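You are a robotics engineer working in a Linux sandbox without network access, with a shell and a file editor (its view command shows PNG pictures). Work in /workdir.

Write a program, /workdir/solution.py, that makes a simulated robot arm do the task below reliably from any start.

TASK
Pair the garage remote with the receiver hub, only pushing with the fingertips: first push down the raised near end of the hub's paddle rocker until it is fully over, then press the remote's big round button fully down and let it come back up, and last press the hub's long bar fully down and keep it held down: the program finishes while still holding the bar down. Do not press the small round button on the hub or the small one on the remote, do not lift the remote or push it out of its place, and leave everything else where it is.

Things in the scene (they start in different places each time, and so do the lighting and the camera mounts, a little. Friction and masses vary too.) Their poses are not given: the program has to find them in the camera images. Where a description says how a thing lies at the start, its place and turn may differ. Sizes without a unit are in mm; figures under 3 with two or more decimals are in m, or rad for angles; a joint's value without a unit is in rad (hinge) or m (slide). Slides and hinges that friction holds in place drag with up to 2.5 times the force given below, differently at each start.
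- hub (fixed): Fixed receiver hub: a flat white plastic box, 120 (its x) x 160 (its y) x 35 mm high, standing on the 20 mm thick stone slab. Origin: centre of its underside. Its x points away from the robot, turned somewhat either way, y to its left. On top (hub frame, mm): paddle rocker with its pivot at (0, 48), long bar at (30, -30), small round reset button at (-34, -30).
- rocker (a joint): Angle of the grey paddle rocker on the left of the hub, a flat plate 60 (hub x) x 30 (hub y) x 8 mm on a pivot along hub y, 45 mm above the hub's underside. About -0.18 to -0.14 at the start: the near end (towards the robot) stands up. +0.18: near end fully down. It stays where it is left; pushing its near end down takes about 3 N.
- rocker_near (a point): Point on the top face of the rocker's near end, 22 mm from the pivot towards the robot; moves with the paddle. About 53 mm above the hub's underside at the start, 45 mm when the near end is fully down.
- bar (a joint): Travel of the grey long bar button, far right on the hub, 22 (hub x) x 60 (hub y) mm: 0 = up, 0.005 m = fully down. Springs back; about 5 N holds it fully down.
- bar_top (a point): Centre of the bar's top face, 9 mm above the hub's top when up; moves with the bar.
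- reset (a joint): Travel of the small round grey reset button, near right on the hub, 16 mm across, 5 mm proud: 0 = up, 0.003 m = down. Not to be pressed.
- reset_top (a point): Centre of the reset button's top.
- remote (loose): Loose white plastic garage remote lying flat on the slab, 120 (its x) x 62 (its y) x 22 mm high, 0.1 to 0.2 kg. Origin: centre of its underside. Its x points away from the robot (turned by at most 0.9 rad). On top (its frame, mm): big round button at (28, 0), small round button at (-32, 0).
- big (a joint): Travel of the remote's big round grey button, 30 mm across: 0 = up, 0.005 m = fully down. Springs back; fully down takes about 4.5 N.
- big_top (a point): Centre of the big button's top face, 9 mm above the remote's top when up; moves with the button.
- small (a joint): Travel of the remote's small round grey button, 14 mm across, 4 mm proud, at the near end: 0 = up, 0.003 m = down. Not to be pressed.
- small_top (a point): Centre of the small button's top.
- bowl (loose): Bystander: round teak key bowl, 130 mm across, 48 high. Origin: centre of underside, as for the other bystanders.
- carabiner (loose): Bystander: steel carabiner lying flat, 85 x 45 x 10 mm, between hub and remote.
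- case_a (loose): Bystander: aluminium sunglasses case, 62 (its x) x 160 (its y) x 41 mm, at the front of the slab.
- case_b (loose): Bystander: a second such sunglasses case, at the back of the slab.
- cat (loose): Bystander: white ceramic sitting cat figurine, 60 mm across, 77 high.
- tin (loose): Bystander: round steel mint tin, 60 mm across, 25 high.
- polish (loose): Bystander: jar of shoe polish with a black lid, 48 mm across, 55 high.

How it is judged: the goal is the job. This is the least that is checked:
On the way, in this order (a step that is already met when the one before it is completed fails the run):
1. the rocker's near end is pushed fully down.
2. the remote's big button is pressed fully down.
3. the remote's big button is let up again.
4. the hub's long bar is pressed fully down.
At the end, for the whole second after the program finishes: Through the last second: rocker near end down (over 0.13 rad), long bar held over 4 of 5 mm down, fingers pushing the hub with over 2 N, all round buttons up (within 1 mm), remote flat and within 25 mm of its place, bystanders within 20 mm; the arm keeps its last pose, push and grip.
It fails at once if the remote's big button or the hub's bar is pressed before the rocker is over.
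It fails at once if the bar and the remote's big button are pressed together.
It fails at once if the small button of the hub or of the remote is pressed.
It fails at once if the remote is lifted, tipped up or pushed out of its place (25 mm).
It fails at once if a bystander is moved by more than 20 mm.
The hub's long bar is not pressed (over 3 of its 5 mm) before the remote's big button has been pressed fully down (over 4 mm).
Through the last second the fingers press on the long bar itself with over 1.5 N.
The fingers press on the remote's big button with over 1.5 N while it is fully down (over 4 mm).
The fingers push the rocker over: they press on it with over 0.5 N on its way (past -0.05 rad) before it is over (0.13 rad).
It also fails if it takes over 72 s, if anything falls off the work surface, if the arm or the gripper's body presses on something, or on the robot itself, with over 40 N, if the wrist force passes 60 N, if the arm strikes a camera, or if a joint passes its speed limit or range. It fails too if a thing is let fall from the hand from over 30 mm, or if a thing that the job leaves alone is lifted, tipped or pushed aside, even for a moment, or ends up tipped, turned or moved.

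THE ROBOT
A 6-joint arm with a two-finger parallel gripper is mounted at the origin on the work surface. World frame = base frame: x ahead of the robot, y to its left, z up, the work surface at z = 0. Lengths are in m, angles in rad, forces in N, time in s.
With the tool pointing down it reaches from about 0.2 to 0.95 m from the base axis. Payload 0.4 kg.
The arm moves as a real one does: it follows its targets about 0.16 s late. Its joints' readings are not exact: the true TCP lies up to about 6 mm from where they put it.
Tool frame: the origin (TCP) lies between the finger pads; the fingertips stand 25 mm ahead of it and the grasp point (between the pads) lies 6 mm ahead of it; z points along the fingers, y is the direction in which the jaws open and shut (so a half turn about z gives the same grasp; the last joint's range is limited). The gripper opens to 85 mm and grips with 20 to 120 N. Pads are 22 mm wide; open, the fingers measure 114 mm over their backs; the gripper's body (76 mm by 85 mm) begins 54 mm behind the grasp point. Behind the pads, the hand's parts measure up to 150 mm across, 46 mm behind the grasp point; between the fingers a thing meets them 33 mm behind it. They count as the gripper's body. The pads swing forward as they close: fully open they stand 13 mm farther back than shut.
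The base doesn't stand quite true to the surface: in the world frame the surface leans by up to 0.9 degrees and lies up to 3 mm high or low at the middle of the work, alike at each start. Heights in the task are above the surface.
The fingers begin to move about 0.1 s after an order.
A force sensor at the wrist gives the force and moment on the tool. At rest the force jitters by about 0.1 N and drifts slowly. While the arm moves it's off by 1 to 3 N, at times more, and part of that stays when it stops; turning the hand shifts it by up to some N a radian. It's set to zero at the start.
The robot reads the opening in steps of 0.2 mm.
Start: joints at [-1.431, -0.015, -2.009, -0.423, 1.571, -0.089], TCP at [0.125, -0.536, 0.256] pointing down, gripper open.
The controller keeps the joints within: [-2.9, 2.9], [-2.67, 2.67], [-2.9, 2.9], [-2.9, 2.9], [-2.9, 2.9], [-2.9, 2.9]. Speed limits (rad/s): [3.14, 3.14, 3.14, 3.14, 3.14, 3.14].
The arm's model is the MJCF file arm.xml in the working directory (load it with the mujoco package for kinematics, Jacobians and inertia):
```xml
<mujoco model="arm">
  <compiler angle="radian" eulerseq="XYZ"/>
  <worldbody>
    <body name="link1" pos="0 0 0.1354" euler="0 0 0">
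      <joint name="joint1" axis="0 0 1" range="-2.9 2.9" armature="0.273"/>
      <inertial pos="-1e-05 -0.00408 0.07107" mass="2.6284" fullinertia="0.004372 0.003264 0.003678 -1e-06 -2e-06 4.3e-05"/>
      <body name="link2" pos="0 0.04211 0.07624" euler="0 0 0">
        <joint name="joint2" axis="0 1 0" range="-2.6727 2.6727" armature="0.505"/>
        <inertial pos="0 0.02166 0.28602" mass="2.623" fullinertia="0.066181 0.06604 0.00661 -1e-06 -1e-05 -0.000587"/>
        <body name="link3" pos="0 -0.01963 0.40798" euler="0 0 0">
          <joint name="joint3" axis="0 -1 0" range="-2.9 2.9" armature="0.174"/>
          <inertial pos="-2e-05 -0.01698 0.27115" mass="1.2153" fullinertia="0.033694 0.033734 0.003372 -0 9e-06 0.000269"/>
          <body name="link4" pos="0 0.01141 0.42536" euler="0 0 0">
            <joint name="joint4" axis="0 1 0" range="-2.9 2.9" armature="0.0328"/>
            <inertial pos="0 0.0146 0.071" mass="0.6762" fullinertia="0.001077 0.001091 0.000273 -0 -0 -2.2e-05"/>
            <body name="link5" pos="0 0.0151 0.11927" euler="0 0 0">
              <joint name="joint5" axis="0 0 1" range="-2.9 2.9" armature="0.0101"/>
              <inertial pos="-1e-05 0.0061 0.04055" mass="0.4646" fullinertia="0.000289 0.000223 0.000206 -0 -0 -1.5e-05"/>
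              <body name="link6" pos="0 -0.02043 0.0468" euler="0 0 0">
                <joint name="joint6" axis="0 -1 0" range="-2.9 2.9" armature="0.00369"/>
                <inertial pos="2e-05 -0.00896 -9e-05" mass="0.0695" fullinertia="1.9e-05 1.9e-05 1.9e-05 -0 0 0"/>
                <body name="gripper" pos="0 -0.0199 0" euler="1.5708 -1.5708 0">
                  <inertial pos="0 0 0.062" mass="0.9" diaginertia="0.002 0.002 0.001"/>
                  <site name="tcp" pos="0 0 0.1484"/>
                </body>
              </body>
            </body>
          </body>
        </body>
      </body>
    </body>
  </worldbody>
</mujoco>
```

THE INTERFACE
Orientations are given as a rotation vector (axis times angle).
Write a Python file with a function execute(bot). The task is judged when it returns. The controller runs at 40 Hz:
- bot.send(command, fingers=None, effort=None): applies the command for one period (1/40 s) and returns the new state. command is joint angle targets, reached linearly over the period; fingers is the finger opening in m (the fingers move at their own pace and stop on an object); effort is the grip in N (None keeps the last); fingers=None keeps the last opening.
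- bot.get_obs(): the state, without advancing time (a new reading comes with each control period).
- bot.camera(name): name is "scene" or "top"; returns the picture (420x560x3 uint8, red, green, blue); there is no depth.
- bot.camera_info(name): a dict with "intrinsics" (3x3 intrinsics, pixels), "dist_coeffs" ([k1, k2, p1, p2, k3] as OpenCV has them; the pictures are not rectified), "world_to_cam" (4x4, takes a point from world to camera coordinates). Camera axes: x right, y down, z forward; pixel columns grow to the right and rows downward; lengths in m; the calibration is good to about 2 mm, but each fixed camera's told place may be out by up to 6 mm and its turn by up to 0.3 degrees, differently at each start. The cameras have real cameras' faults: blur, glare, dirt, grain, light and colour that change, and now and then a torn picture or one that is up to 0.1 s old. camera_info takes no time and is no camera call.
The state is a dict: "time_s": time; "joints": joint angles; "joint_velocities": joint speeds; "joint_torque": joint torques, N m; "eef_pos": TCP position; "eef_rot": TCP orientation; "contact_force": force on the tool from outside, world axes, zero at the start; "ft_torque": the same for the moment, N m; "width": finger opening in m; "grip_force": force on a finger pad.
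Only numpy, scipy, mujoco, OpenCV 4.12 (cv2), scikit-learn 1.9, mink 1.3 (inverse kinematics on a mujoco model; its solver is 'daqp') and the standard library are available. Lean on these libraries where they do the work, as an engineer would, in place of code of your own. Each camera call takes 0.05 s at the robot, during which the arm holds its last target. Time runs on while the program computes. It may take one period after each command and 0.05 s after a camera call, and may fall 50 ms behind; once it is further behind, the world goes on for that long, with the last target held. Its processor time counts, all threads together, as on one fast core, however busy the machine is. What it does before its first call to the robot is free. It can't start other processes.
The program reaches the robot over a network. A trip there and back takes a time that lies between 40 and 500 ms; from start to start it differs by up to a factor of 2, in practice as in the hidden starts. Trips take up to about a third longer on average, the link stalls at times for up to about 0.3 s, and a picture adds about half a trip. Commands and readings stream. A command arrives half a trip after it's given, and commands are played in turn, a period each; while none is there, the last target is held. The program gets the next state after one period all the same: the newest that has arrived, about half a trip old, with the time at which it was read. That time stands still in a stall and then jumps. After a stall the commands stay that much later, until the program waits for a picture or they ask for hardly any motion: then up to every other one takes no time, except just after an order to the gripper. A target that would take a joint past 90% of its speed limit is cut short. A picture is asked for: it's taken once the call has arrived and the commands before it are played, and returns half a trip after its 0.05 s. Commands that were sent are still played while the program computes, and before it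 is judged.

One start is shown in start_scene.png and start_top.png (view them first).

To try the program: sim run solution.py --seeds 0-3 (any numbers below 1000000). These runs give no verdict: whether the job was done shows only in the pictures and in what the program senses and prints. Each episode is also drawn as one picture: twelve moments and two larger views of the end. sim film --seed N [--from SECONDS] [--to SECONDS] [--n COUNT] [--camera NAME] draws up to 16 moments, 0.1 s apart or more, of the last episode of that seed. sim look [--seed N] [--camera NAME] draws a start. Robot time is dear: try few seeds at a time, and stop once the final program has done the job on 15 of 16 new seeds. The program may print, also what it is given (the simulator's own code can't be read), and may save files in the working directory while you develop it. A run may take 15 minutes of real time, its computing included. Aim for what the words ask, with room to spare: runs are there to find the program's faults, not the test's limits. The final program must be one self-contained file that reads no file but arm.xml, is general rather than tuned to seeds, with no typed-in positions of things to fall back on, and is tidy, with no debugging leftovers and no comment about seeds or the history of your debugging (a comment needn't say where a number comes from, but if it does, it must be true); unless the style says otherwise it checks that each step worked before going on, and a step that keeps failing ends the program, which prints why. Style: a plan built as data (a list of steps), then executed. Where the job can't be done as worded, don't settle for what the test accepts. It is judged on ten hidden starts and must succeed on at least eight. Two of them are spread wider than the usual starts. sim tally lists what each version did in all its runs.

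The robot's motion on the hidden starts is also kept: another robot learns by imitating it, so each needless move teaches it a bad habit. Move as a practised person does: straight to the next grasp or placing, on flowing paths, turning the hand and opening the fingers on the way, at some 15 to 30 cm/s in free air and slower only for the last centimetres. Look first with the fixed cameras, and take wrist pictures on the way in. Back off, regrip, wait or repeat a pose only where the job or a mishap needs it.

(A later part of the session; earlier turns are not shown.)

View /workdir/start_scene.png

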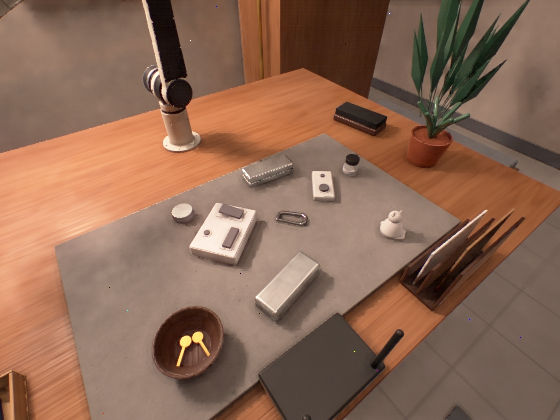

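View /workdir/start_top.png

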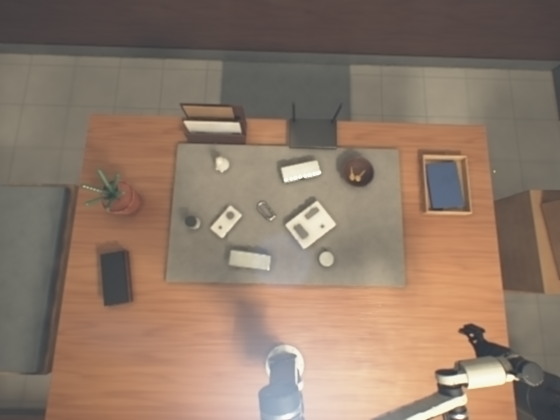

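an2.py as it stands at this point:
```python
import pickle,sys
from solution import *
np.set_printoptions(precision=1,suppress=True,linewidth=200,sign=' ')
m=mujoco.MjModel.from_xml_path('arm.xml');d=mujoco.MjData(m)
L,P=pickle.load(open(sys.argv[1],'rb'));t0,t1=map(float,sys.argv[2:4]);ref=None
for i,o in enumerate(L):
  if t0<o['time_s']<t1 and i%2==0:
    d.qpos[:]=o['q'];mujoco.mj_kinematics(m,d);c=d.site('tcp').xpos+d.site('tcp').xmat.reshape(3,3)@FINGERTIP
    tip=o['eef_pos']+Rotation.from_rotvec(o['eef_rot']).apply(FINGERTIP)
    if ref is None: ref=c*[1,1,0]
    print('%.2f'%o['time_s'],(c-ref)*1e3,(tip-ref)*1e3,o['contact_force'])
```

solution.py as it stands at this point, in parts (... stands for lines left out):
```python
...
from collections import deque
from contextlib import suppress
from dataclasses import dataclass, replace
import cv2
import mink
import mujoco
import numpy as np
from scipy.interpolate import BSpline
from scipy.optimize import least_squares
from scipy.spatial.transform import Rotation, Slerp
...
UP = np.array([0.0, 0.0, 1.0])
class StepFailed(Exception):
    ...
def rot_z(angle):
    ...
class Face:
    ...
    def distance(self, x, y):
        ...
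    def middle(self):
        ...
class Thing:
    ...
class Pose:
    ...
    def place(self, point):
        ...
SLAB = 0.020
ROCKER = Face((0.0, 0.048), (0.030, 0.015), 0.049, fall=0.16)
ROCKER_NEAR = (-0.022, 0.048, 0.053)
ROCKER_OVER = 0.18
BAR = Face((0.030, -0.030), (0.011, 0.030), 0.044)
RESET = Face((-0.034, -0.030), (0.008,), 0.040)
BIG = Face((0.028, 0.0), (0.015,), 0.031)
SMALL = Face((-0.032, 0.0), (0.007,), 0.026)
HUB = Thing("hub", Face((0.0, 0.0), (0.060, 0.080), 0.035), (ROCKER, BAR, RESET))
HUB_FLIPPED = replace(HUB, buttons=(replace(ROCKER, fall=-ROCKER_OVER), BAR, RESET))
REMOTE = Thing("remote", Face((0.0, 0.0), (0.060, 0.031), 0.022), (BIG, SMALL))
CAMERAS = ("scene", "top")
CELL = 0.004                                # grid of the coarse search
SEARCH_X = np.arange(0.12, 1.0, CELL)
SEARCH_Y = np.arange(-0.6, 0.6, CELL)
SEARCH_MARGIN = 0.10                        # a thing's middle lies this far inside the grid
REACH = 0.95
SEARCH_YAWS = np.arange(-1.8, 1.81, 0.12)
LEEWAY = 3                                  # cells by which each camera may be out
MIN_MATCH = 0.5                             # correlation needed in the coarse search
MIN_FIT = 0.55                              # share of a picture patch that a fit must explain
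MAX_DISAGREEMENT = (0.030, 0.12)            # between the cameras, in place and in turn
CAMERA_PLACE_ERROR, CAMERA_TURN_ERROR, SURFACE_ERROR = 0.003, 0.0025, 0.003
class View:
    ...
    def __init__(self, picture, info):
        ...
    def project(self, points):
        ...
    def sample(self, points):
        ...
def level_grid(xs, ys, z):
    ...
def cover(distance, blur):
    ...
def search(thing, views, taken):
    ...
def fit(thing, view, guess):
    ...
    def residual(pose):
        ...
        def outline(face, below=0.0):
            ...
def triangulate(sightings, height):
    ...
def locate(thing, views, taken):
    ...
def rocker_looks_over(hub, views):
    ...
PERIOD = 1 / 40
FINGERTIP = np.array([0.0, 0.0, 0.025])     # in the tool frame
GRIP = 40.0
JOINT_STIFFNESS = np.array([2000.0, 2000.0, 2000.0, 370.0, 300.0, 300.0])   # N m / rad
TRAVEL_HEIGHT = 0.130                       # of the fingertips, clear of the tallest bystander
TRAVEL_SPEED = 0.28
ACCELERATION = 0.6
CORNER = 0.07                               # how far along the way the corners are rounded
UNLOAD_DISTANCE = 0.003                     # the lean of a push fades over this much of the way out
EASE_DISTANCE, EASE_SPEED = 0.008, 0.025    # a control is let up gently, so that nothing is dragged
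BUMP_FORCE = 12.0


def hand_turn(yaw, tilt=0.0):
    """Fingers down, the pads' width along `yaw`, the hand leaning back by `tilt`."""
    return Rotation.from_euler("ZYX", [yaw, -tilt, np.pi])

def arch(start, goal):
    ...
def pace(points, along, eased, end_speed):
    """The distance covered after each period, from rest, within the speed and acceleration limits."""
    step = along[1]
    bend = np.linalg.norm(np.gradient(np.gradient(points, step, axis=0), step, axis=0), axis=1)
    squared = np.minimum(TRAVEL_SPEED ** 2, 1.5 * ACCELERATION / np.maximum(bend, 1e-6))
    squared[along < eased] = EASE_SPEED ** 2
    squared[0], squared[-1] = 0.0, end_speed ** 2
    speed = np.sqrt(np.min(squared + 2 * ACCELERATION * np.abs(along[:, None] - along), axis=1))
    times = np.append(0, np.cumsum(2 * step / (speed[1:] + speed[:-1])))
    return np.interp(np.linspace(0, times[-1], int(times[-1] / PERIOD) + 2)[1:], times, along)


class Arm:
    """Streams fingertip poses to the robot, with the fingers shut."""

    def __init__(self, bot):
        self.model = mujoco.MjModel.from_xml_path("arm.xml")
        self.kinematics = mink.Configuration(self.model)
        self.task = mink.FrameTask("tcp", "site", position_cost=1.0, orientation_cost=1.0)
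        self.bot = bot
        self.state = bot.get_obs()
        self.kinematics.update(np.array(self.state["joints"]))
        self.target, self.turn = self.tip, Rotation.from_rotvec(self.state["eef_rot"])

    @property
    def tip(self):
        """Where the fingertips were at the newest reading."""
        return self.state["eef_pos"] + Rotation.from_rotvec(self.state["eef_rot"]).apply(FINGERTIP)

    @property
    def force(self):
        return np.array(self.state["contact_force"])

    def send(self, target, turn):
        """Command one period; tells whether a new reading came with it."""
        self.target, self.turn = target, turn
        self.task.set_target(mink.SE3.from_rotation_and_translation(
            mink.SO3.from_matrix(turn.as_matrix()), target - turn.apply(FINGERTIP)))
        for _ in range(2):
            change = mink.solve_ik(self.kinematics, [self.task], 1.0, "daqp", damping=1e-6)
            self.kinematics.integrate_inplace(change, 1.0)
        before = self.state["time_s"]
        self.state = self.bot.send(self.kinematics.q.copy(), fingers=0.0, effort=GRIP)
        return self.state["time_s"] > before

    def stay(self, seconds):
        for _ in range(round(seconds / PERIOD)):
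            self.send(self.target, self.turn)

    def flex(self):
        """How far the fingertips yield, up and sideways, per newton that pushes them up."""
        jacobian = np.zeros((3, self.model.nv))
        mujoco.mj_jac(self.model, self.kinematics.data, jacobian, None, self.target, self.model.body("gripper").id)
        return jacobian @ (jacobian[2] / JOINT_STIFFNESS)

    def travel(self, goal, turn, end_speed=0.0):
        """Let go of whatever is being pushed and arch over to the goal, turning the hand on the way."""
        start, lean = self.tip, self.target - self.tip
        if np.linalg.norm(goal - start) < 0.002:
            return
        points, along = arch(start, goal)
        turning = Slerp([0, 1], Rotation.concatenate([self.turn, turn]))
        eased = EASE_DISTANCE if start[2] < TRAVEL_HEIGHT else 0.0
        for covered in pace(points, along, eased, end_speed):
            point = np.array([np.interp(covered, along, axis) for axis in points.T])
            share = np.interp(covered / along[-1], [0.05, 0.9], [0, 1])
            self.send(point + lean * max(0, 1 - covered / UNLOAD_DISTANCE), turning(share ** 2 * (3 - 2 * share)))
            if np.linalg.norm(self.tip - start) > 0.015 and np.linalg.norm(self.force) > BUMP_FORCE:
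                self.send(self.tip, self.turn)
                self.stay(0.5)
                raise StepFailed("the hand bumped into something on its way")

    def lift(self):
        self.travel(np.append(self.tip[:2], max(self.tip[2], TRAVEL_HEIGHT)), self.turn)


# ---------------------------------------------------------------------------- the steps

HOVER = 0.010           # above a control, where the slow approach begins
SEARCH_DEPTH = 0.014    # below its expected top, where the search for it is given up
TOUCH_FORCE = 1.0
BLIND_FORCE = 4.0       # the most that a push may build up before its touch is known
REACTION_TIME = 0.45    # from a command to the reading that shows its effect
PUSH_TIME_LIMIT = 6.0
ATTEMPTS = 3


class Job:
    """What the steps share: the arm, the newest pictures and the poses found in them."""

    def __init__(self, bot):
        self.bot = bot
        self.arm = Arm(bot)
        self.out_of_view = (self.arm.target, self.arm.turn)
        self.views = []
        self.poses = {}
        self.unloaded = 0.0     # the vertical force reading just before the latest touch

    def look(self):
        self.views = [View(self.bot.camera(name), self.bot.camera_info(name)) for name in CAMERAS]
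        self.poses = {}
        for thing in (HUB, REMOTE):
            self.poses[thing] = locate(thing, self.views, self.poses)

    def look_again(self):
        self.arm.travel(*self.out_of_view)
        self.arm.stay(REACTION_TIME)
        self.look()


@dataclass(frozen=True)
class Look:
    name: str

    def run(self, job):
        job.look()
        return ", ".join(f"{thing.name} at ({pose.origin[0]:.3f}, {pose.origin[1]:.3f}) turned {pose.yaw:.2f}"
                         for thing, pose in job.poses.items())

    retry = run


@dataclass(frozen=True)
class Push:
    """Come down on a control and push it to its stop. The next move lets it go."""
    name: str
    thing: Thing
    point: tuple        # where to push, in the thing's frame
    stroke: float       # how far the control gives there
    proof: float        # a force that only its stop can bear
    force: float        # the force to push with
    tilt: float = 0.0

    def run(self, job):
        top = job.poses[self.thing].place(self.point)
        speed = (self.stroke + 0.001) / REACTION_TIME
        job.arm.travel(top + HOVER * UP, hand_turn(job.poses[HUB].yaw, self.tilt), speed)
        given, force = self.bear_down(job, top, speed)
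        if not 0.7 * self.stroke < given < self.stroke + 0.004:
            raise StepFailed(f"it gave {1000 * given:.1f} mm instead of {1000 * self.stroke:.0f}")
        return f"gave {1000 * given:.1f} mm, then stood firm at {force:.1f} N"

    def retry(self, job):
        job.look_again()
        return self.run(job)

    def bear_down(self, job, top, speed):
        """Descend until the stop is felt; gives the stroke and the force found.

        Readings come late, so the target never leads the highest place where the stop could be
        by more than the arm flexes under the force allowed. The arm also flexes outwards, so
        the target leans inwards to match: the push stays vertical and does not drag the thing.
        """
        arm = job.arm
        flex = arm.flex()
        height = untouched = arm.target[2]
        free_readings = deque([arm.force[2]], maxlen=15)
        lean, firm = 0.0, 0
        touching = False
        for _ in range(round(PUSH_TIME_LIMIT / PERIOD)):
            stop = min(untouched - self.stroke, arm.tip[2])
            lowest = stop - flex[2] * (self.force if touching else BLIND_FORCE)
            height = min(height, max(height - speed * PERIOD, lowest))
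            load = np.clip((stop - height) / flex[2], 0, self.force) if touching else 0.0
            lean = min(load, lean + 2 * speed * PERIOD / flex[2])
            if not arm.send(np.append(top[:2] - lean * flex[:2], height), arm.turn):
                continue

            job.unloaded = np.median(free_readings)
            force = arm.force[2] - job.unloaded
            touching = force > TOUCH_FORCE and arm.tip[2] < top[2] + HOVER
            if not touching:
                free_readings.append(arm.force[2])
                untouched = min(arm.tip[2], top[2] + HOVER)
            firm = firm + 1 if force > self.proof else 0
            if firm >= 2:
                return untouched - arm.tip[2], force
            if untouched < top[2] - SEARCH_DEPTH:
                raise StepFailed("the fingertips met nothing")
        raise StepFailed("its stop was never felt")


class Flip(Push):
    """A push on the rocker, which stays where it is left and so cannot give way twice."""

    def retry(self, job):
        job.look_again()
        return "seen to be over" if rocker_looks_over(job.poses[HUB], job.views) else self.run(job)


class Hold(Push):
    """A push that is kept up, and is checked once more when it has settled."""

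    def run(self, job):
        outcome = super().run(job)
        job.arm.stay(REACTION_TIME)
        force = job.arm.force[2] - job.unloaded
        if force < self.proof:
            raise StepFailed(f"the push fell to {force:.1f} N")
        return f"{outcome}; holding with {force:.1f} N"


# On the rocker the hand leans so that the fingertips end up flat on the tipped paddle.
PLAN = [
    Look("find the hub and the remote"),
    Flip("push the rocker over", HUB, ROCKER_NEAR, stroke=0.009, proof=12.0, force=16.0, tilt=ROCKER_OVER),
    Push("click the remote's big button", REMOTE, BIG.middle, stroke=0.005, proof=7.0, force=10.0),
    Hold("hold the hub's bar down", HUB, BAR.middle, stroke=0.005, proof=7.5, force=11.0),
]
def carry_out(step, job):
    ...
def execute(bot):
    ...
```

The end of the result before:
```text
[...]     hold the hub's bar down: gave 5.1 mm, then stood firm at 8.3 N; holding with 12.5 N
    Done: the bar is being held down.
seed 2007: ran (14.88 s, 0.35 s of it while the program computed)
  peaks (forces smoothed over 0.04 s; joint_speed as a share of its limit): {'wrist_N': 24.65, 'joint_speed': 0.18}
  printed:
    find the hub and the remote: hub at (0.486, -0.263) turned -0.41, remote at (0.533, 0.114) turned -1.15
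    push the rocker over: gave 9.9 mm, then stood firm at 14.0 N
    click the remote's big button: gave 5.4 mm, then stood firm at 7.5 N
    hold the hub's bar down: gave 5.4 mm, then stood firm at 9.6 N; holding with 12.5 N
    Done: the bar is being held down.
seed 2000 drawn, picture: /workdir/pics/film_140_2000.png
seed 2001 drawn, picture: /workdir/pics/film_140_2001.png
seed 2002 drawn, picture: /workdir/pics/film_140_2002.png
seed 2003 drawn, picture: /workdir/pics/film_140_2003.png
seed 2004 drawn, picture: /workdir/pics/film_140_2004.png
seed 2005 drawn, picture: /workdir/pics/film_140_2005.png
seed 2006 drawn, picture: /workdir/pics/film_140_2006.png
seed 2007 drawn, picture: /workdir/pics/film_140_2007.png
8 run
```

```bash
cd /workdir; rm data/r_*; cat solution.py dev_tail.py | sed 's/^ATTEMPTS = 3/ATTEMPTS = 1/; s/^PUSH_TIME_LIMIT = 6.0/PUSH_TIME_LIMIT = 3.0/' > dev.py; sim run dev.py --seeds 2005; python3 an2.py data/r_*.pkl 4.8 6.6
```

```text
seed 2005: ran (16.14 s, 0.28 s of it while the program computed)
  peaks (forces smoothed over 0.04 s; joint_speed as a share of its limit): {'wrist_N': 13.73, 'joint_speed': 0.24}
  printed:
    find the hub and the remote: hub at (0.563, 0.151) turned 0.48, remote at (0.536, -0.058) turned 0.66
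    push the rocker over: gave 8.7 mm, then stood firm at 12.0 N
    click the remote's big button: gave 5.2 mm, then stood firm at 8.4 N
    hold the hub's bar down: gave 5.1 mm, then stood firm at 9.2 N; holding with 12.6 N
    Done: the bar is being held down.
    data/r_58055.pkl
seed 2005 drawn, picture: /workdir/pics/film_141_2005.png
1 run
4.83 [  0.    0.   73.6] [-1.8  0.3 82.8] [-0.3 -0.7 -0.3]
4.88 [  0.    0.   72.4] [-1.1 -0.  81.4] [ 0.4 -0.4  0.7]
4.92 [-0.   0.  71.3] [-0.6 -0.5 80.4] [-0.   0.   0.2]
4.97 [  0.    0.   70.2] [-0.1 -1.  79. ] [-0.  -0.3  0.3]
5.03 [  0.    0.   69.1] [-0.1 -0.5 77.8] [-0.4  0.3  0.1]
5.08 [  0.   0.  68.] [ 0.1 -0.3 76.8] [-0.1  0.2  0. ]
5.12 [  0.    0.   66.9] [ 0.3 -0.4 75.7] [ 0.1  0.7 -0.1]
5.17 [  0.    0.   65.8] [ 0.5 -0.6 74.8] [ 0.1  0.2 -0.2]
5.22 [  0.    0.   64.7] [ 0.9 -0.8 73.9] [ 0.3 -0.7  0.2]
5.27 [  0.    0.   63.6] [ 0.9 -0.5 72.9] [ 0.  -0.1 -0.2]
5.30 [  0.    0.   62.4] [ 1.  -0.4 72.2] [ 0.  -0.1 -0.2]
5.36 [-0.7 -0.2 61.3] [ 1.5 -0.3 71.5] [-3.3 -0.9  5.9]
5.42 [-2.  -0.5 60.2] [ 1.8 -0.2 70.6] [-4.7 -1.2  7. ]
5.47 [-2.7 -0.7 59.1] [ 2.  -0.2 69.7] [-5.2 -1.5  7.3]
5.52 [-3.5 -0.9 58. ] [ 2.1 -0.2 68.9] [-5.7 -2.1  6.9]
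5.58 [-3.9 -1.  57.4] [ 2.1 -0.3 67.6] [-6.2 -2.3  7.3]
5.63 [-3.9 -1.  57.4] [ 1.9 -0.4 66. ] [-5.5 -2.5  6.6]
5.67 [-3.9 -1.  57.4] [ 1.8 -0.4 65.1] [-4.7 -2.3  5.1]
5.72 [-3.9 -1.  57.4] [ 1.7 -0.4 64.4] [-2.7 -1.9  4.9]
5.77 [-3.9 -1.  57.4] [ 1.6 -0.5 64. ] [-1.4 -1.5  5.3]
5.83 [-3.9 -1.  57.4] [ 1.6 -0.5 63.6] [-1.4 -1.6  8.1]
5.87 [-3.9 -1.  57.4] [ 1.6 -0.5 63.5] [-3.3 -2.2 10.6]
5.91 [-3.9 -1.  57.4] [ 1.6 -0.5 63.5] [-3.6 -2.4 11.5]
5.98 [-3.9 -1.  57.4] [ 1.6 -0.5 63.5] [-3.6 -2.4 12. ]
6.02 [-3.9 -1.  57.4] [ 1.6 -0.5 63.5] [-3.6 -2.3 12. ]
6.07 [-2.8 -0.9 59.3] [ 1.6 -0.5 63.5] [-3.5 -2.5 12. ]
6.13 [-0.8 -0.7 62.5] [ 1.6 -0.5 63.5] [-3.4 -2.5 12.1]
6.17 [ 1.5 -0.5 66.2] [ 1.6 -0.5 63.5] [-3.6 -2.5 12.1]
6.20 [ 1.6 -0.5 67.6] [ 1.6 -0.5 63.5] [-3.7 -2.4 12.1]
6.26 [ 1.6 -0.6 68.9] [ 1.6 -0.5 63.5] [-3.5 -2.5 12. ]
6.33 [ 1.6 -0.6 70.1] [ 1.6 -0.5 63.5] [-3.5 -2.3 12. ]
6.38 [ 1.6 -0.6 71.3] [ 1.6 -0.5 63.5] [-1.7 -2.  12.1]
6.42 [ 1.7 -0.7 73.2] [ 1.5 -0.5 63.6] [ 1.  -0.8  6.6]
6.47 [ 1.7 -1.  76.5] [ 1.2 -0.5 63.6] [ 1.6  0.1  1. ]
6.53 [ 1.8 -1.4 81.2] [ 0.4 -0.6 63.5] [ 0.3  0.  -0.7]
6.58 [ 1.9 -2.4 87.4] [-0.1 -0.7 64.1] [ 0.   0.1 -0.5]
```

```bash
cd /workdir; python3 - <<'E'
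s=open('solution.py').read()
a=s.index("        Readings come late");b=s.index("            job.unloaded = np.median")
s=s[:a]+'''        Readings come late, so the target never leads the highest place where the stop could be
        by more than the arm flexes under the force allowed. The arm also flexes outwards, so
        the target leans inwards from the spot touched, which keeps the push vertical.
        """
        arm = job.arm
        flex = arm.flex()
        spot = top[:2]
        height = untouched = arm.target[2]
        free_readings = deque([arm.force[2]], maxlen=15)
        lean = waited = 0.0
        touching, firm = False, 0
        for _ in range(round(PUSH_TIME_LIMIT / PERIOD)):
            extra = np.clip(EXTRA_FORCE_RATE * (waited - REACTION_TIME), 0, EXTRA_FORCE)
            allowed = self.force + extra if touching else BLIND_FORCE
            stop = min(untouched - self.stroke, arm.tip[2])
            height = min(height, max(height - speed * PERIOD, stop - flex[2] * allowed))
            load = np.clip((stop - height) / flex[2], 0, allowed) if touching else 0.0
            lean = min(load, lean + 2 * speed * PERIOD / flex[2])
            if touching:
                spot = spot + 0.3 * (arm.tip[:2] - spot)
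            if not arm.send(np.append(spot - lean * flex[:2], height), arm.turn):
                continue

            if load > 0.95 * self.force:
                waited += PERIOD
'''+s[b:]
s=s.replace("""PUSH_TIME_LIMIT = 6.0
""","""EXTRA_FORCE = 8.0       # added little by little to a push that levels off too low
EXTRA_FORCE_RATE = 8.0
PUSH_TIME_LIMIT = 6.0
""")
open('solution.py','w').write(s)
E
rm data/r_*; cat solution.py dev_tail.py > dev.py; for s in 2001 2005 118; do sim run dev.py --seeds $s; done; python3 an.py data/r_*.pkl
```

View /workdir/g1.png

```text
seed 2001: ran (15.52 s, 0.35 s of it while the program computed)
  peaks (forces smoothed over 0.04 s; joint_speed as a share of its limit): {'wrist_N': 26.14, 'joint_speed': 0.23}
  printed:
    find the hub and the remote: hub at (0.646, -0.103) turned 0.53, remote at (0.557, 0.058) turned 0.11
    push the rocker over: gave 8.7 mm, then stood firm at 14.9 N
    click the remote's big button: gave 5.4 mm, then stood firm at 8.4 N
    hold the hub's bar down: gave 5.1 mm, then stood firm at 9.1 N; holding with 17.5 N
    Done: the bar is being held down.
    data/r_94965.pkl
seed 2001 drawn, picture: /workdir/pics/film_142_2001.png
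1 run
seed 2005: ran (15.88 s, 0.28 s of it while the program computed)
  peaks (forces smoothed over 0.04 s; joint_speed as a share of its limit): {'wrist_N': 30.99, 'joint_speed': 0.24}
  printed:
    find the hub and the remote: hub at (0.563, 0.151) turned 0.48, remote at (0.536, -0.058) turned 0.66
    push the rocker over: gave 8.7 mm, then stood firm at 17.8 N
    click the remote's big button: gave 5.2 mm, then stood firm at 8.6 N
    hold the hub's bar down: gave 5.4 mm, then stood firm at 8.8 N; holding with 12.9 N
    Done: the bar is being held down.
    data/r_58055.pkl
seed 2005 drawn, picture: /workdir/pics/film_143_2005.png
1 run
seed 118: ran (17.98 s, 0.33 s of it while the program computed)
  peaks (forces smoothed over 0.04 s; joint_speed as a share of its limit): {'wrist_N': 20.37, 'joint_speed': 0.21}
  printed:
    find the hub and the remote: hub at (0.422, -0.256) turned -0.30, remote at (0.480, 0.311) turned 0.92
    push the rocker over: gave 10.6 mm, then stood firm at 15.2 N
    click the remote's big button: gave 5.3 mm, then stood firm at 7.3 N
    hold the hub's bar down: gave 5.7 mm, then stood firm at 7.8 N; holding with 12.8 N
    Done: the bar is being held down.
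    data/r_61039.pkl
seed 118 drawn, picture: /workdir/pics/film_144_118.png
1 run
data/r_58055.pkl remote moved [(array([-1.3,  0.3, 14.7]), 0.91), (array([-1.3,  0.2,  7.9]), 0.95)]
data/r_61039.pkl remote moved [(array([-0.6, -0.8,  2.9]), 0.88), (array([-1.2, -0.5,  1.4]), 0.83)]
data/r_94965.pkl remote moved [(array([-1.8,  0.1,  2. ]), 0.73), (array([-2.2, -0.2,  0.8]), 0.78)]
```

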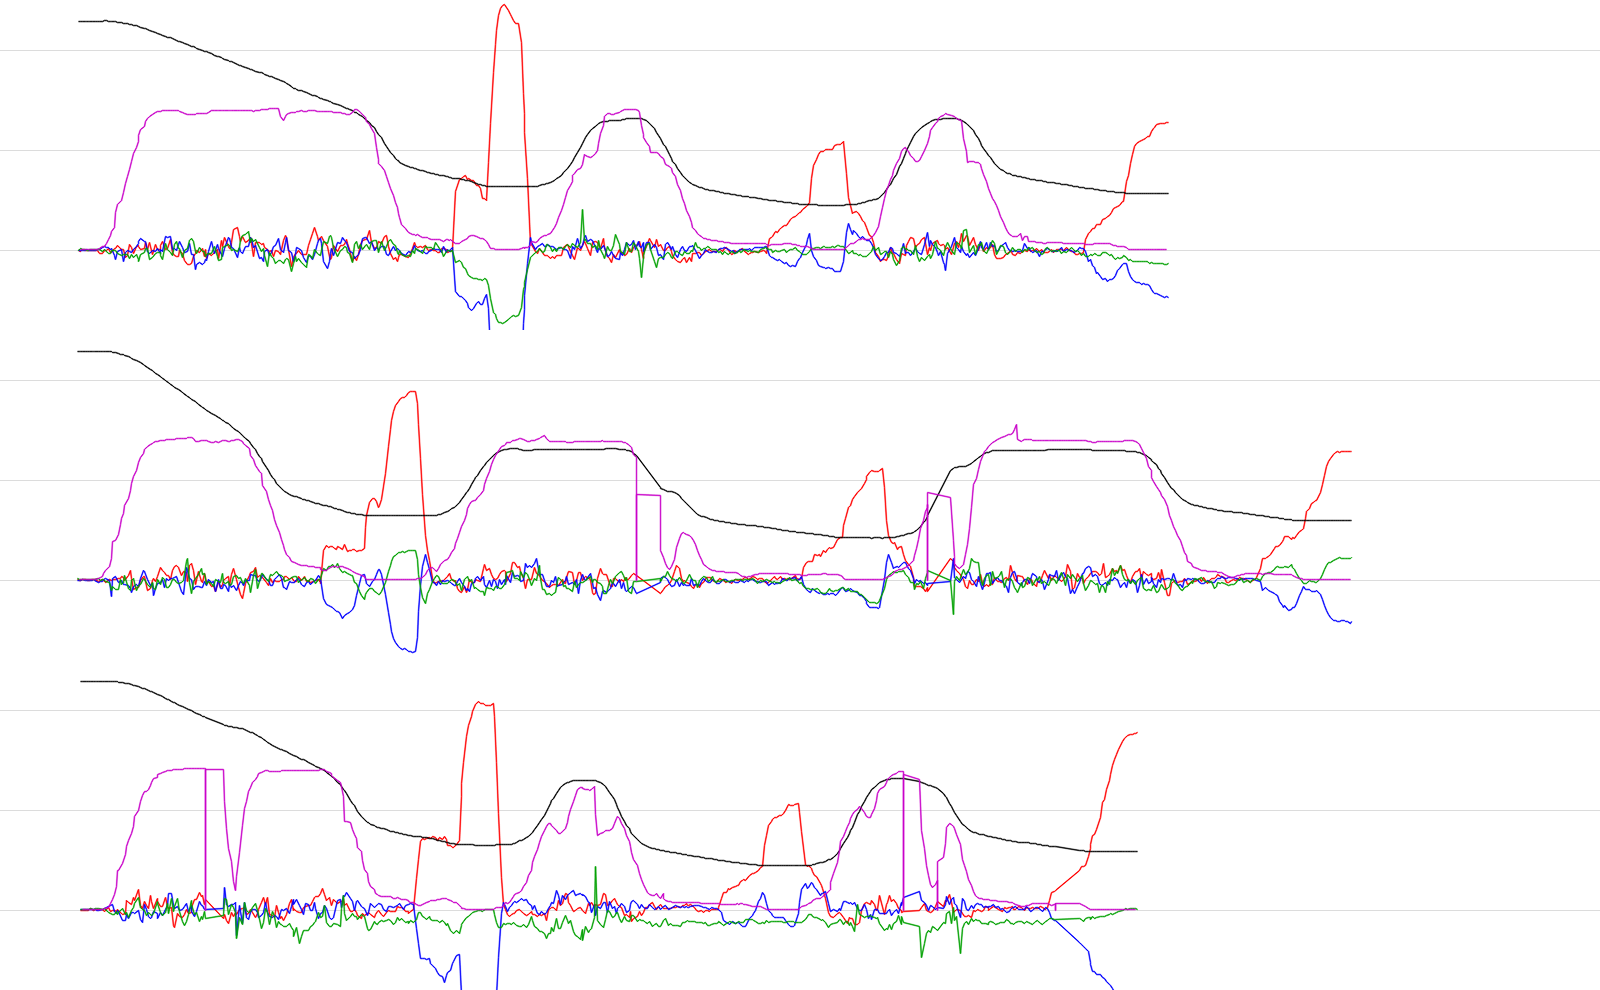

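```bash
cd /workdir; sed -i 's/proof=12.0, force=16.0/proof=12.0, force=14.5/; s/^BUMP_FORCE = 12.0/BUMP_FORCE = 16.0/' solution.py; sim run solution.py --seeds 3000-3007 | grep -v drawn
```

```text
seed 3000: ran (14.46 s, 0.33 s of it while the program computed)
  peaks (forces smoothed over 0.04 s; joint_speed as a share of its limit): {'wrist_N': 22.59, 'joint_speed': 0.19}
  printed:
    find the hub and the remote: hub at (0.443, -0.246) turned -0.30, remote at (0.620, 0.056) turned 0.18
    push the rocker over: gave 9.1 mm, then stood firm at 16.9 N
    click the remote's big button: gave 5.2 mm, then stood firm at 8.8 N
    hold the hub's bar down: gave 5.2 mm, then stood firm at 11.7 N; holding with 13.5 N
    Done: the bar is being held down.
seed 3001: ran (14.37 s, 0.29 s of it while the program computed)
  peaks (forces smoothed over 0.04 s; joint_speed as a share of its limit): {'wrist_N': 18.44, 'joint_speed': 0.23}
  printed:
    find the hub and the remote: hub at (0.438, -0.143) turned 0.04, remote at (0.490, 0.153) turned -0.61
    push the rocker over: gave 10.4 mm, then stood firm at 14.4 N
    click the remote's big button: gave 5.4 mm, then stood firm at 8.0 N
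    hold the hub's bar down: gave 5.1 mm, then stood firm at 10.3 N; holding with 13.0 N
    Done: the bar is being held down.
seed 3002: ran (16.03 s, 0.31 s of it while the program computed)
  peaks (forces smoothed over 0.04 s; joint_speed as a share of its limit): {'wrist_N': 19.48, 'joint_speed': 0.24}
  printed:
    find the hub and the remote: hub at (0.600, -0.084) turned -0.12, remote at (0.451, 0.212) turned 0.37
    push the rocker over: gave 10.6 mm, then stood firm at 13.5 N
    click the remote's big button: gave 5.3 mm, then stood firm at 7.9 N
    hold the hub's bar down: gave 5.1 mm, then stood firm at 8.6 N; holding with 13.3 N
    Done: the bar is being held down.
seed 3003: ran (15.81 s, 0.33 s of it while the program computed)
  peaks (forces smoothed over 0.04 s; joint_speed as a share of its limit): {'wrist_N': 19.76, 'joint_speed': 0.26}
  printed:
    find the hub and the remote: hub at (0.522, 0.155) turned -0.31, remote at (0.472, -0.113) turned -0.23
    push the rocker over: gave 9.2 mm, then stood firm at 14.2 N
    click the remote's big button: gave 5.1 mm, then stood firm at 8.2 N
    hold the hub's bar down: gave 5.2 mm, then stood firm at 9.2 N; holding with 12.9 N
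    Done: the bar is being held down.
seed 3004: ran (17.08 s, 0.31 s of it while the program computed)
  peaks (forces smoothed over 0.04 s; joint_speed as a share of its limit): {'wrist_N': 26.86, 'joint_speed': 0.24}
  printed:
    find the hub and the remote: hub at (0.598, 0.201) turned 0.32, remote at (0.555, -0.186) turned -0.59
    push the rocker over: gave 8.6 mm, then stood firm at 16.4 N
    click the remote's big button: gave 5.4 mm, then stood firm at 8.1 N
    hold the hub's bar down: gave 5.1 mm, then stood firm at 9.1 N; holding with 13.5 N
    Done: the bar is being held down.
seed 3005: ran (15.41 s, 0.33 s of it while the program computed)
  peaks (forces smoothed over 0.04 s; joint_speed as a share of its limit): {'wrist_N': 30.5, 'joint_speed': 0.26}
  printed:
    find the hub and the remote: hub at (0.469, -0.259) turned 0.02, remote at (0.525, 0.229) turned -0.00
    push the rocker over: gave 8.4 mm, then stood firm at 19.5 N
    click the remote's big button: gave 4.7 mm, then stood firm at 9.5 N
    hold the hub's bar down: gave 5.2 mm, then stood firm at 9.1 N; holding with 12.7 N
    Done: the bar is being held down.
seed 3006: ran (15.17 s, 0.3 s of it while the program computed)
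  peaks (forces smoothed over 0.04 s; joint_speed as a share of its limit): {'wrist_N': 19.97, 'joint_speed': 0.22}
  printed:
    find the hub and the remote: hub at (0.469, -0.092) turned 0.12, remote at (0.591, 0.228) turned 0.80
    push the rocker over: gave 10.2 mm, then stood firm at 14.3 N
    click the remote's big button: gave 5.2 mm, then stood firm at 8.8 N
    hold the hub's bar down: gave 5.1 mm, then stood firm at 10.1 N; holding with 12.8 N
    Done: the bar is being held down.
seed 3007: ran (14.09 s, 0.31 s of it while the program computed)
  peaks (forces smoothed over 0.04 s; joint_speed as a share of its limit): {'wrist_N': 19.9, 'joint_speed': 0.24}
  printed:
    find the hub and the remote: hub at (0.495, -0.128) turned 0.28, remote at (0.631, 0.120) turned -1.00
    push the rocker over: gave 9.2 mm, then stood firm at 15.7 N
    click the remote's big button: gave 5.1 mm, then stood firm at 9.2 N
    hold the hub's bar down: gave 5.1 mm, then stood firm at 9.7 N; holding with 12.6 N
    Done: the bar is being held down.
8 run
```

```bash
cd /workdir; sim run solution.py --seeds 3008-3015 | grep -v drawn; python3 - <<'E'
import cv2,glob,numpy as np
T=[cv2.imread(glob.glob('pics/film_*_%d.png'%s)[0]) for s in range(3000,3016)]
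T=[t[-450:,600:][60:360,70:520] for t in T]
cv2.imwrite('g1.png',np.vstack([np.hstack(T[i:i+4]) for i in range(0,16,4)]))
E
sim tally | tail -20
```

View /workdir/g1.png

```text
seed 3008: ran (17.14 s, 0.32 s of it while the program computed)
  peaks (forces smoothed over 0.04 s; joint_speed as a share of its limit): {'wrist_N': 38.51, 'joint_speed': 0.25}
  printed:
    find the hub and the remote: hub at (0.564, 0.219) turned 0.27, remote at (0.404, -0.240) turned -0.71
    push the rocker over: gave 7.4 mm, then stood firm at 17.2 N
    click the remote's big button: gave 5.1 mm, then stood firm at 8.8 N
    hold the hub's bar down: gave 5.1 mm, then stood firm at 9.3 N; holding with 13.2 N
    Done: the bar is being held down.
seed 3009: ran (16.16 s, 0.33 s of it while the program computed)
  peaks (forces smoothed over 0.04 s; joint_speed as a share of its limit): {'wrist_N': 20.31, 'joint_speed': 0.26}
  printed:
    find the hub and the remote: hub at (0.557, 0.204) turned 0.08, remote at (0.530, -0.050) turned 0.25
    push the rocker over: gave 10.3 mm, then stood firm at 13.3 N
    click the remote's big button: gave 5.1 mm, then stood firm at 9.7 N
    hold the hub's bar down: gave 5.4 mm, then stood firm at 9.1 N; holding with 12.9 N
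    Done: the bar is being held down.
seed 3010: ran (15.99 s, 0.33 s of it while the program computed)
  peaks (forces smoothed over 0.04 s; joint_speed as a share of its limit): {'wrist_N': 17.89, 'joint_speed': 0.19}
  printed:
    find the hub and the remote: hub at (0.611, -0.136) turned -0.53, remote at (0.461, 0.180) turned 0.41
    push the rocker over: gave 10.6 mm, then stood firm at 13.3 N
    click the remote's big button: gave 5.4 mm, then stood firm at 8.5 N
    hold the hub's bar down: gave 5.2 mm, then stood firm at 8.3 N; holding with 12.5 N
    Done: the bar is being held down.
seed 3011: ran (16.64 s, 0.33 s of it while the program computed)
  peaks (forces smoothed over 0.04 s; joint_speed as a share of its limit): {'wrist_N': 19.67, 'joint_speed': 0.22}
  printed:
    find the hub and the remote: hub at (0.671, 0.155) turned -0.23, remote at (0.430, -0.156) turned 0.52
    push the rocker over: gave 10.3 mm, then stood firm at 13.8 N
    click the remote's big button: gave 5.0 mm, then stood firm at 9.3 N
    hold the hub's bar down: gave 5.5 mm, then stood firm at 8.1 N; holding with 12.8 N
    Done: the bar is being held down.
seed 3012: ran (16.16 s, 0.33 s of it while the program computed)
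  peaks (forces smoothed over 0.04 s; joint_speed as a share of its limit): {'wrist_N': 20.98, 'joint_speed': 0.19}
  printed:
    find the hub and the remote: hub at (0.541, -0.222) turned -0.24, remote at (0.427, 0.240) turned -0.13
    push the rocker over: gave 10.2 mm, then stood firm at 13.9 N
    click the remote's big button: gave 5.2 mm, then stood firm at 8.7 N
    hold the hub's bar down: gave 5.1 mm, then stood firm at 8.2 N; holding with 12.8 N
    Done: the bar is being held down.
seed 3013: ran (14.77 s, 0.28 s of it while the program computed)
  peaks (forces smoothed over 0.04 s; joint_speed as a share of its limit): {'wrist_N': 18.13, 'joint_speed': 0.24}
  printed:
    find the hub and the remote: hub at (0.488, -0.260) turned -0.01, remote at (0.542, 0.144) turned -0.25
    push the rocker over: gave 9.8 mm, then stood firm at 14.3 N
    click the remote's big button: gave 5.1 mm, then stood firm at 9.2 N
    hold the hub's bar down: gave 5.1 mm, then stood firm at 9.3 N; holding with 12.2 N
    Done: the bar is being held down.
seed 3014: ran (14.56 s, 0.3 s of it while the program computed)
  peaks (forces smoothed over 0.04 s; joint_speed as a share of its limit): {'wrist_N': 19.37, 'joint_speed': 0.17}
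  printed:
    find the hub and the remote: hub at (0.611, -0.257) turned -0.11, remote at (0.650, 0.043) turned 0.62
    push the rocker over: gave 9.7 mm, then stood firm at 13.2 N
    click the remote's big button: gave 5.2 mm, then stood firm at 9.0 N
    hold the hub's bar down: gave 4.9 mm, then stood firm at 7.9 N; holding with 14.6 N
    Done: the bar is being held down.
seed 3015: ran (14.91 s, 0.28 s of it while the program computed)
  peaks (forces smoothed over 0.04 s; joint_speed as a share of its limit): {'wrist_N': 21.38, 'joint_speed': 0.19}
  printed:
    find the hub and the remote: hub at (0.629, -0.039) turned 0.02, remote at (0.475, 0.128) turned -0.26
    push the rocker over: gave 9.8 mm, then stood firm at 12.7 N
    click the remote's big button: gave 5.2 mm, then stood firm at 8.7 N
    hold the hub's bar down: gave 5.2 mm, then stood firm at 9.1 N; holding with 13.4 N
    Done: the bar is being held down.
8 run
versions 1-1: 2 runs
version 2, cap.py: 18 runs, on seeds 2-19; peak wrist force 0 N, highest fall 0 mm, largest shift of a thing to be left alone 0 mm
version 3, probe.py: 2 runs, on seeds 0-1; peak wrist force 50 N, highest fall 0 mm, largest shift of a thing to be left alone 1 mm
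version 4, dev.py: 3 runs, on seeds 0-2; peak wrist force 22 N, highest fall 0 mm, largest shift of a thing to be left alone 4 mm
version 5, dev.py: 3 runs, on seeds 1-3; peak wrist force 22 N, highest fall 0 mm, largest shift of a thing to be left alone 2 mm
version 6, cap.py: 50 runs, on seeds 100-149; peak wrist force 0 N, highest fall 0 mm, largest shift of a thing to be left alone 0 mm
version 7, dev.py: 1 runs, on seeds 4; peak wrist force 19 N, highest fall 0 mm, largest shift of a thing to be left alone 4 mm
version 8, key.py: 50 runs, on seeds 100-149; peak wrist force 0 N, highest fall 0 mm, largest shift of a thing to be left alone 0 mm
version 9, dev.py: 3 runs, on seeds 110,118,146; peak wrist force 28 N, highest fall 0 mm, largest shift of a thing to be left alone 2 mm
version 10, solution.py: 8 runs, on seeds 2000-2007; peak wrist force 25 N, highest fall 0 mm, largest shift of a thing to be left alone 2 mm
version 11, dev.py: 1 runs, on seeds 2005; peak wrist force 14 N, highest fall 0 mm, largest shift of a thing to be left alone 2 mm
version 12, dev.py: 3 runs, on seeds 118,2001,2005; peak wrist force 31 N, highest fall 0 mm, largest shift of a thing to be left alone 2 mm
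version 13, solution.py as it stands: 16 runs, on seeds 3000-3015; peak wrist force 38 N, highest fall 0 mm, largest shift of a thing to be left alone 2 mm
```

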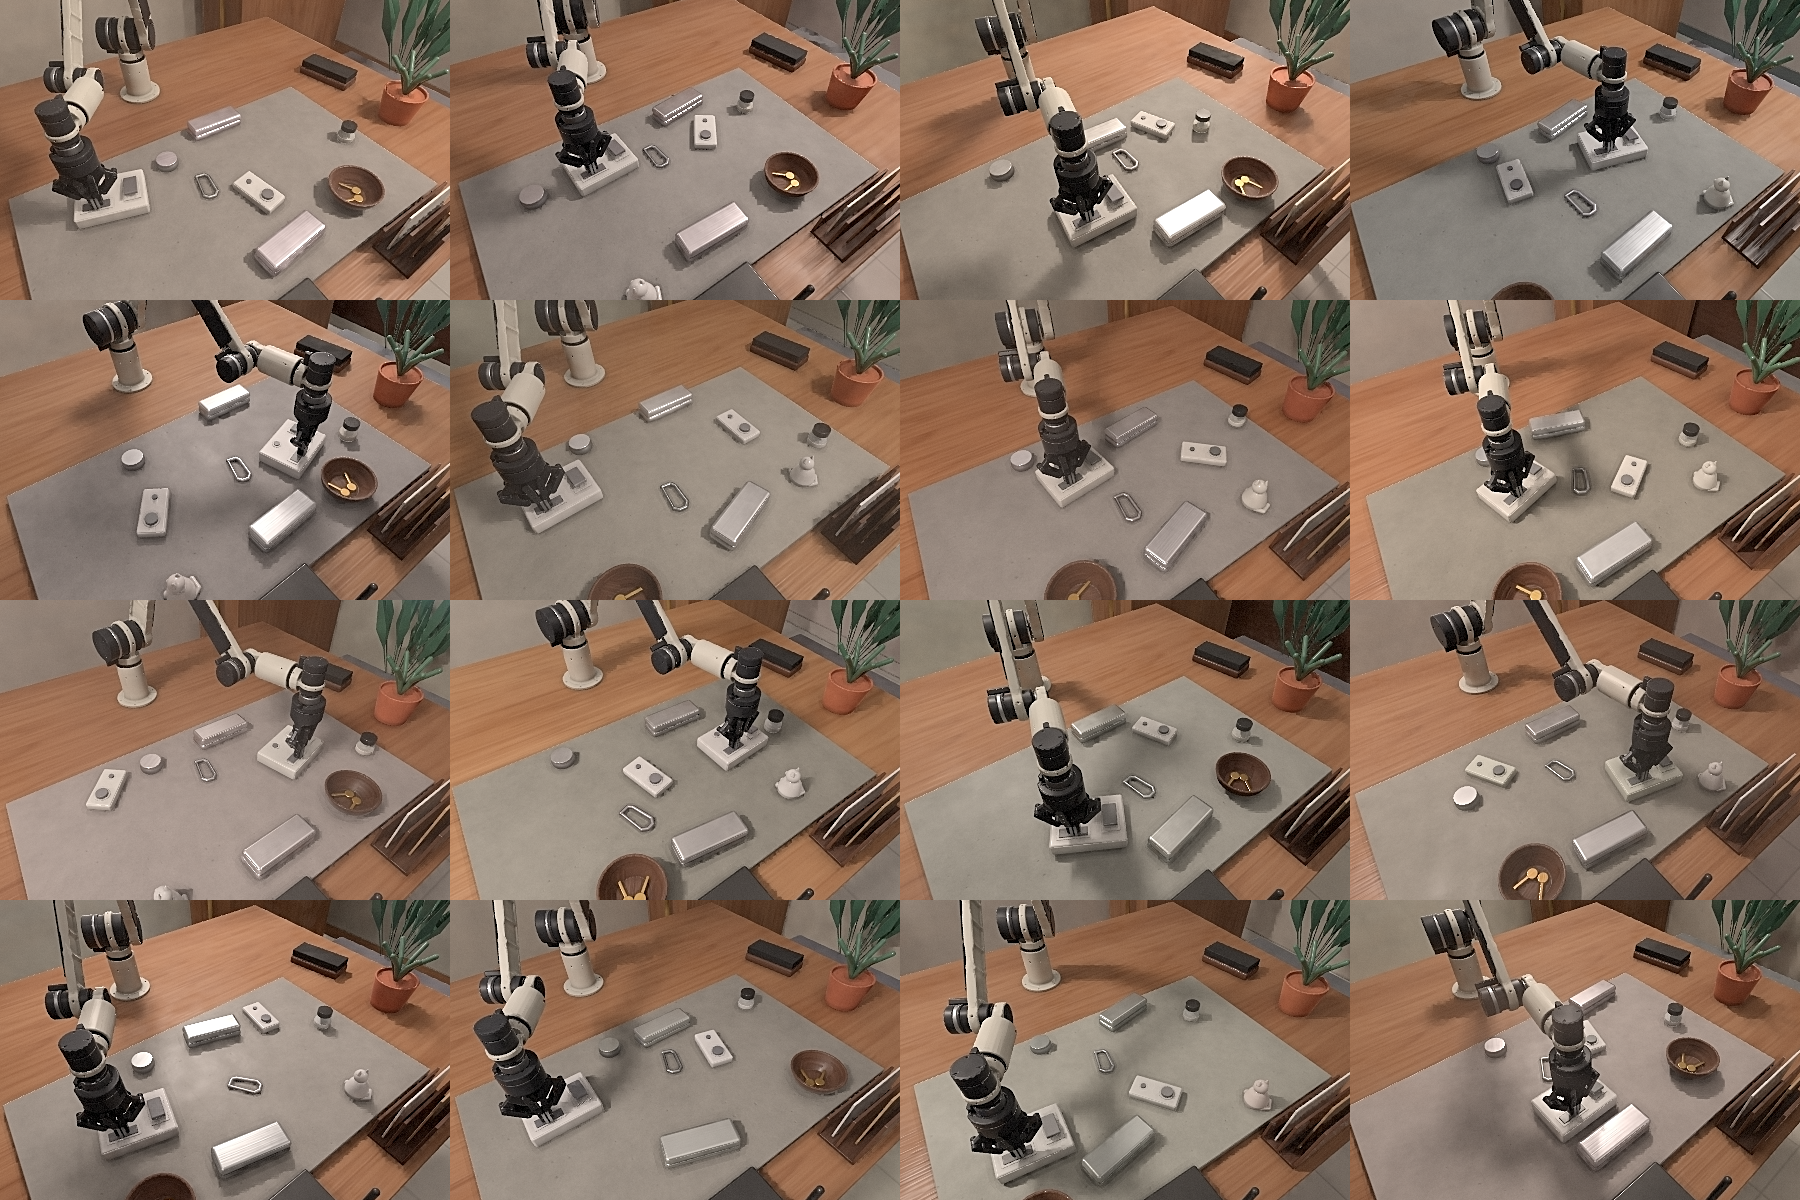

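```bash
cd /workdir; sim film --seed 3008 --from 0 --to 10 --n 2 --camera scene; sim film --seed 3008 --from 5 --to 9 --n 4 --camera scene; ls -t pics | head -2; python3 -c "
import cv2,glob,os
for f in sorted(glob.glob('pics/*'),key=os.path.getmtime)[-2:]: print(f,cv2.imread(f).shape)"
```

```text
picture: /workdir/pics/part_0_3008.png
picture: /workdir/pics/part_1_3008.png
part_1_3008.png
part_0_3008.png
pics/part_0_3008.png (450, 1200, 3)
pics/part_1_3008.png (900, 1200, 3)
```

```bash
cd /workdir; python3 -c "
import cv2,numpy as np
a=cv2.imread('pics/part_0_3008.png');b=cv2.imread('pics/part_1_3008.png')
T=[a[:,:600],b[:450,600:],a[:,600:]]
cv2.imwrite('g1.png',np.hstack([cv2.resize(t[160:250,310:410],None,fx=6,fy=6,interpolation=cv2.INTER_CUBIC) for t in T]))"
```

View /workdir/g1.png

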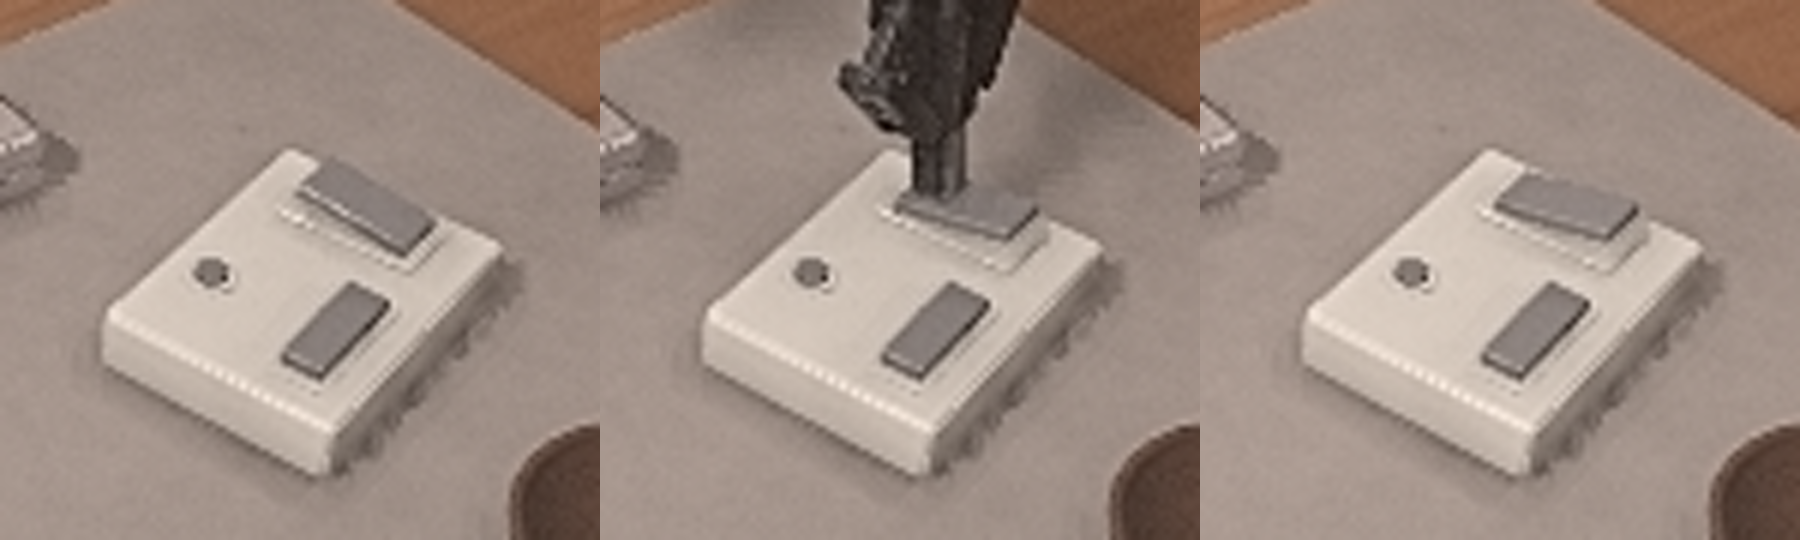

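```bash
cd /workdir; rm -rf data __pycache__ g?.png an.py an2.py cap.py dev.py dev_tail.py inj.py k.py key.py perc.py pl.py probe.py probe_tail.py t.py t2.py t3.py v.py v2.py; ls; tail -45 solution.py; sim tally | tail -1
```

```text
arm.xml
pics
solution.py
start_scene.png
start_top.png
        job.look_again()
        return "seen to be over" if rocker_looks_over(job.poses[HUB], job.views) else self.run(job)


class Hold(Push):
    """A push that is kept up, and is checked once more when it has settled."""

    def run(self, job):
        outcome = super().run(job)
        job.arm.stay(REACTION_TIME)
        force = job.arm.force[2] - job.unloaded
        if force < self.proof:
            raise StepFailed(f"the push fell to {force:.1f} N")
        return f"{outcome}; holding with {force:.1f} N"


# On the rocker the hand leans so that the fingertips end up flat on the tipped paddle.
PLAN = [
    Look("find the hub and the remote"),
    Flip("push the rocker over", HUB, ROCKER_NEAR, stroke=0.009, proof=12.0, force=14.5, tilt=ROCKER_OVER),
    Push("click the remote's big button", REMOTE, BIG.middle, stroke=0.005, proof=7.0, force=10.0),
    Hold("hold the hub's bar down", HUB, BAR.middle, stroke=0.005, proof=7.5, force=11.0),
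]


def carry_out(step, job):
    """Run one step, again if it fails; tells whether it worked in the end."""
    for attempt in range(ATTEMPTS):
        try:
            print(f"{step.name}: {step.retry(job) if attempt else step.run(job)}")
            return True
        except StepFailed as why:
            print(f"{step.name} failed: {why}")
    return False


def execute(bot):
    job = Job(bot)
    for step in PLAN:
        if not carry_out(step, job):
            print(f"Giving up: could not {step.name} in {ATTEMPTS} attempts.")
            with suppress(StepFailed):
                job.arm.lift()
            return
    print("Done: the bar is being held down.")
version 13, solution.py as it stands: 16 runs, on seeds 3000-3015; peak wrist force 38 N, highest fall 0 mm, largest shift of a thing to be left alone 2 mm
```

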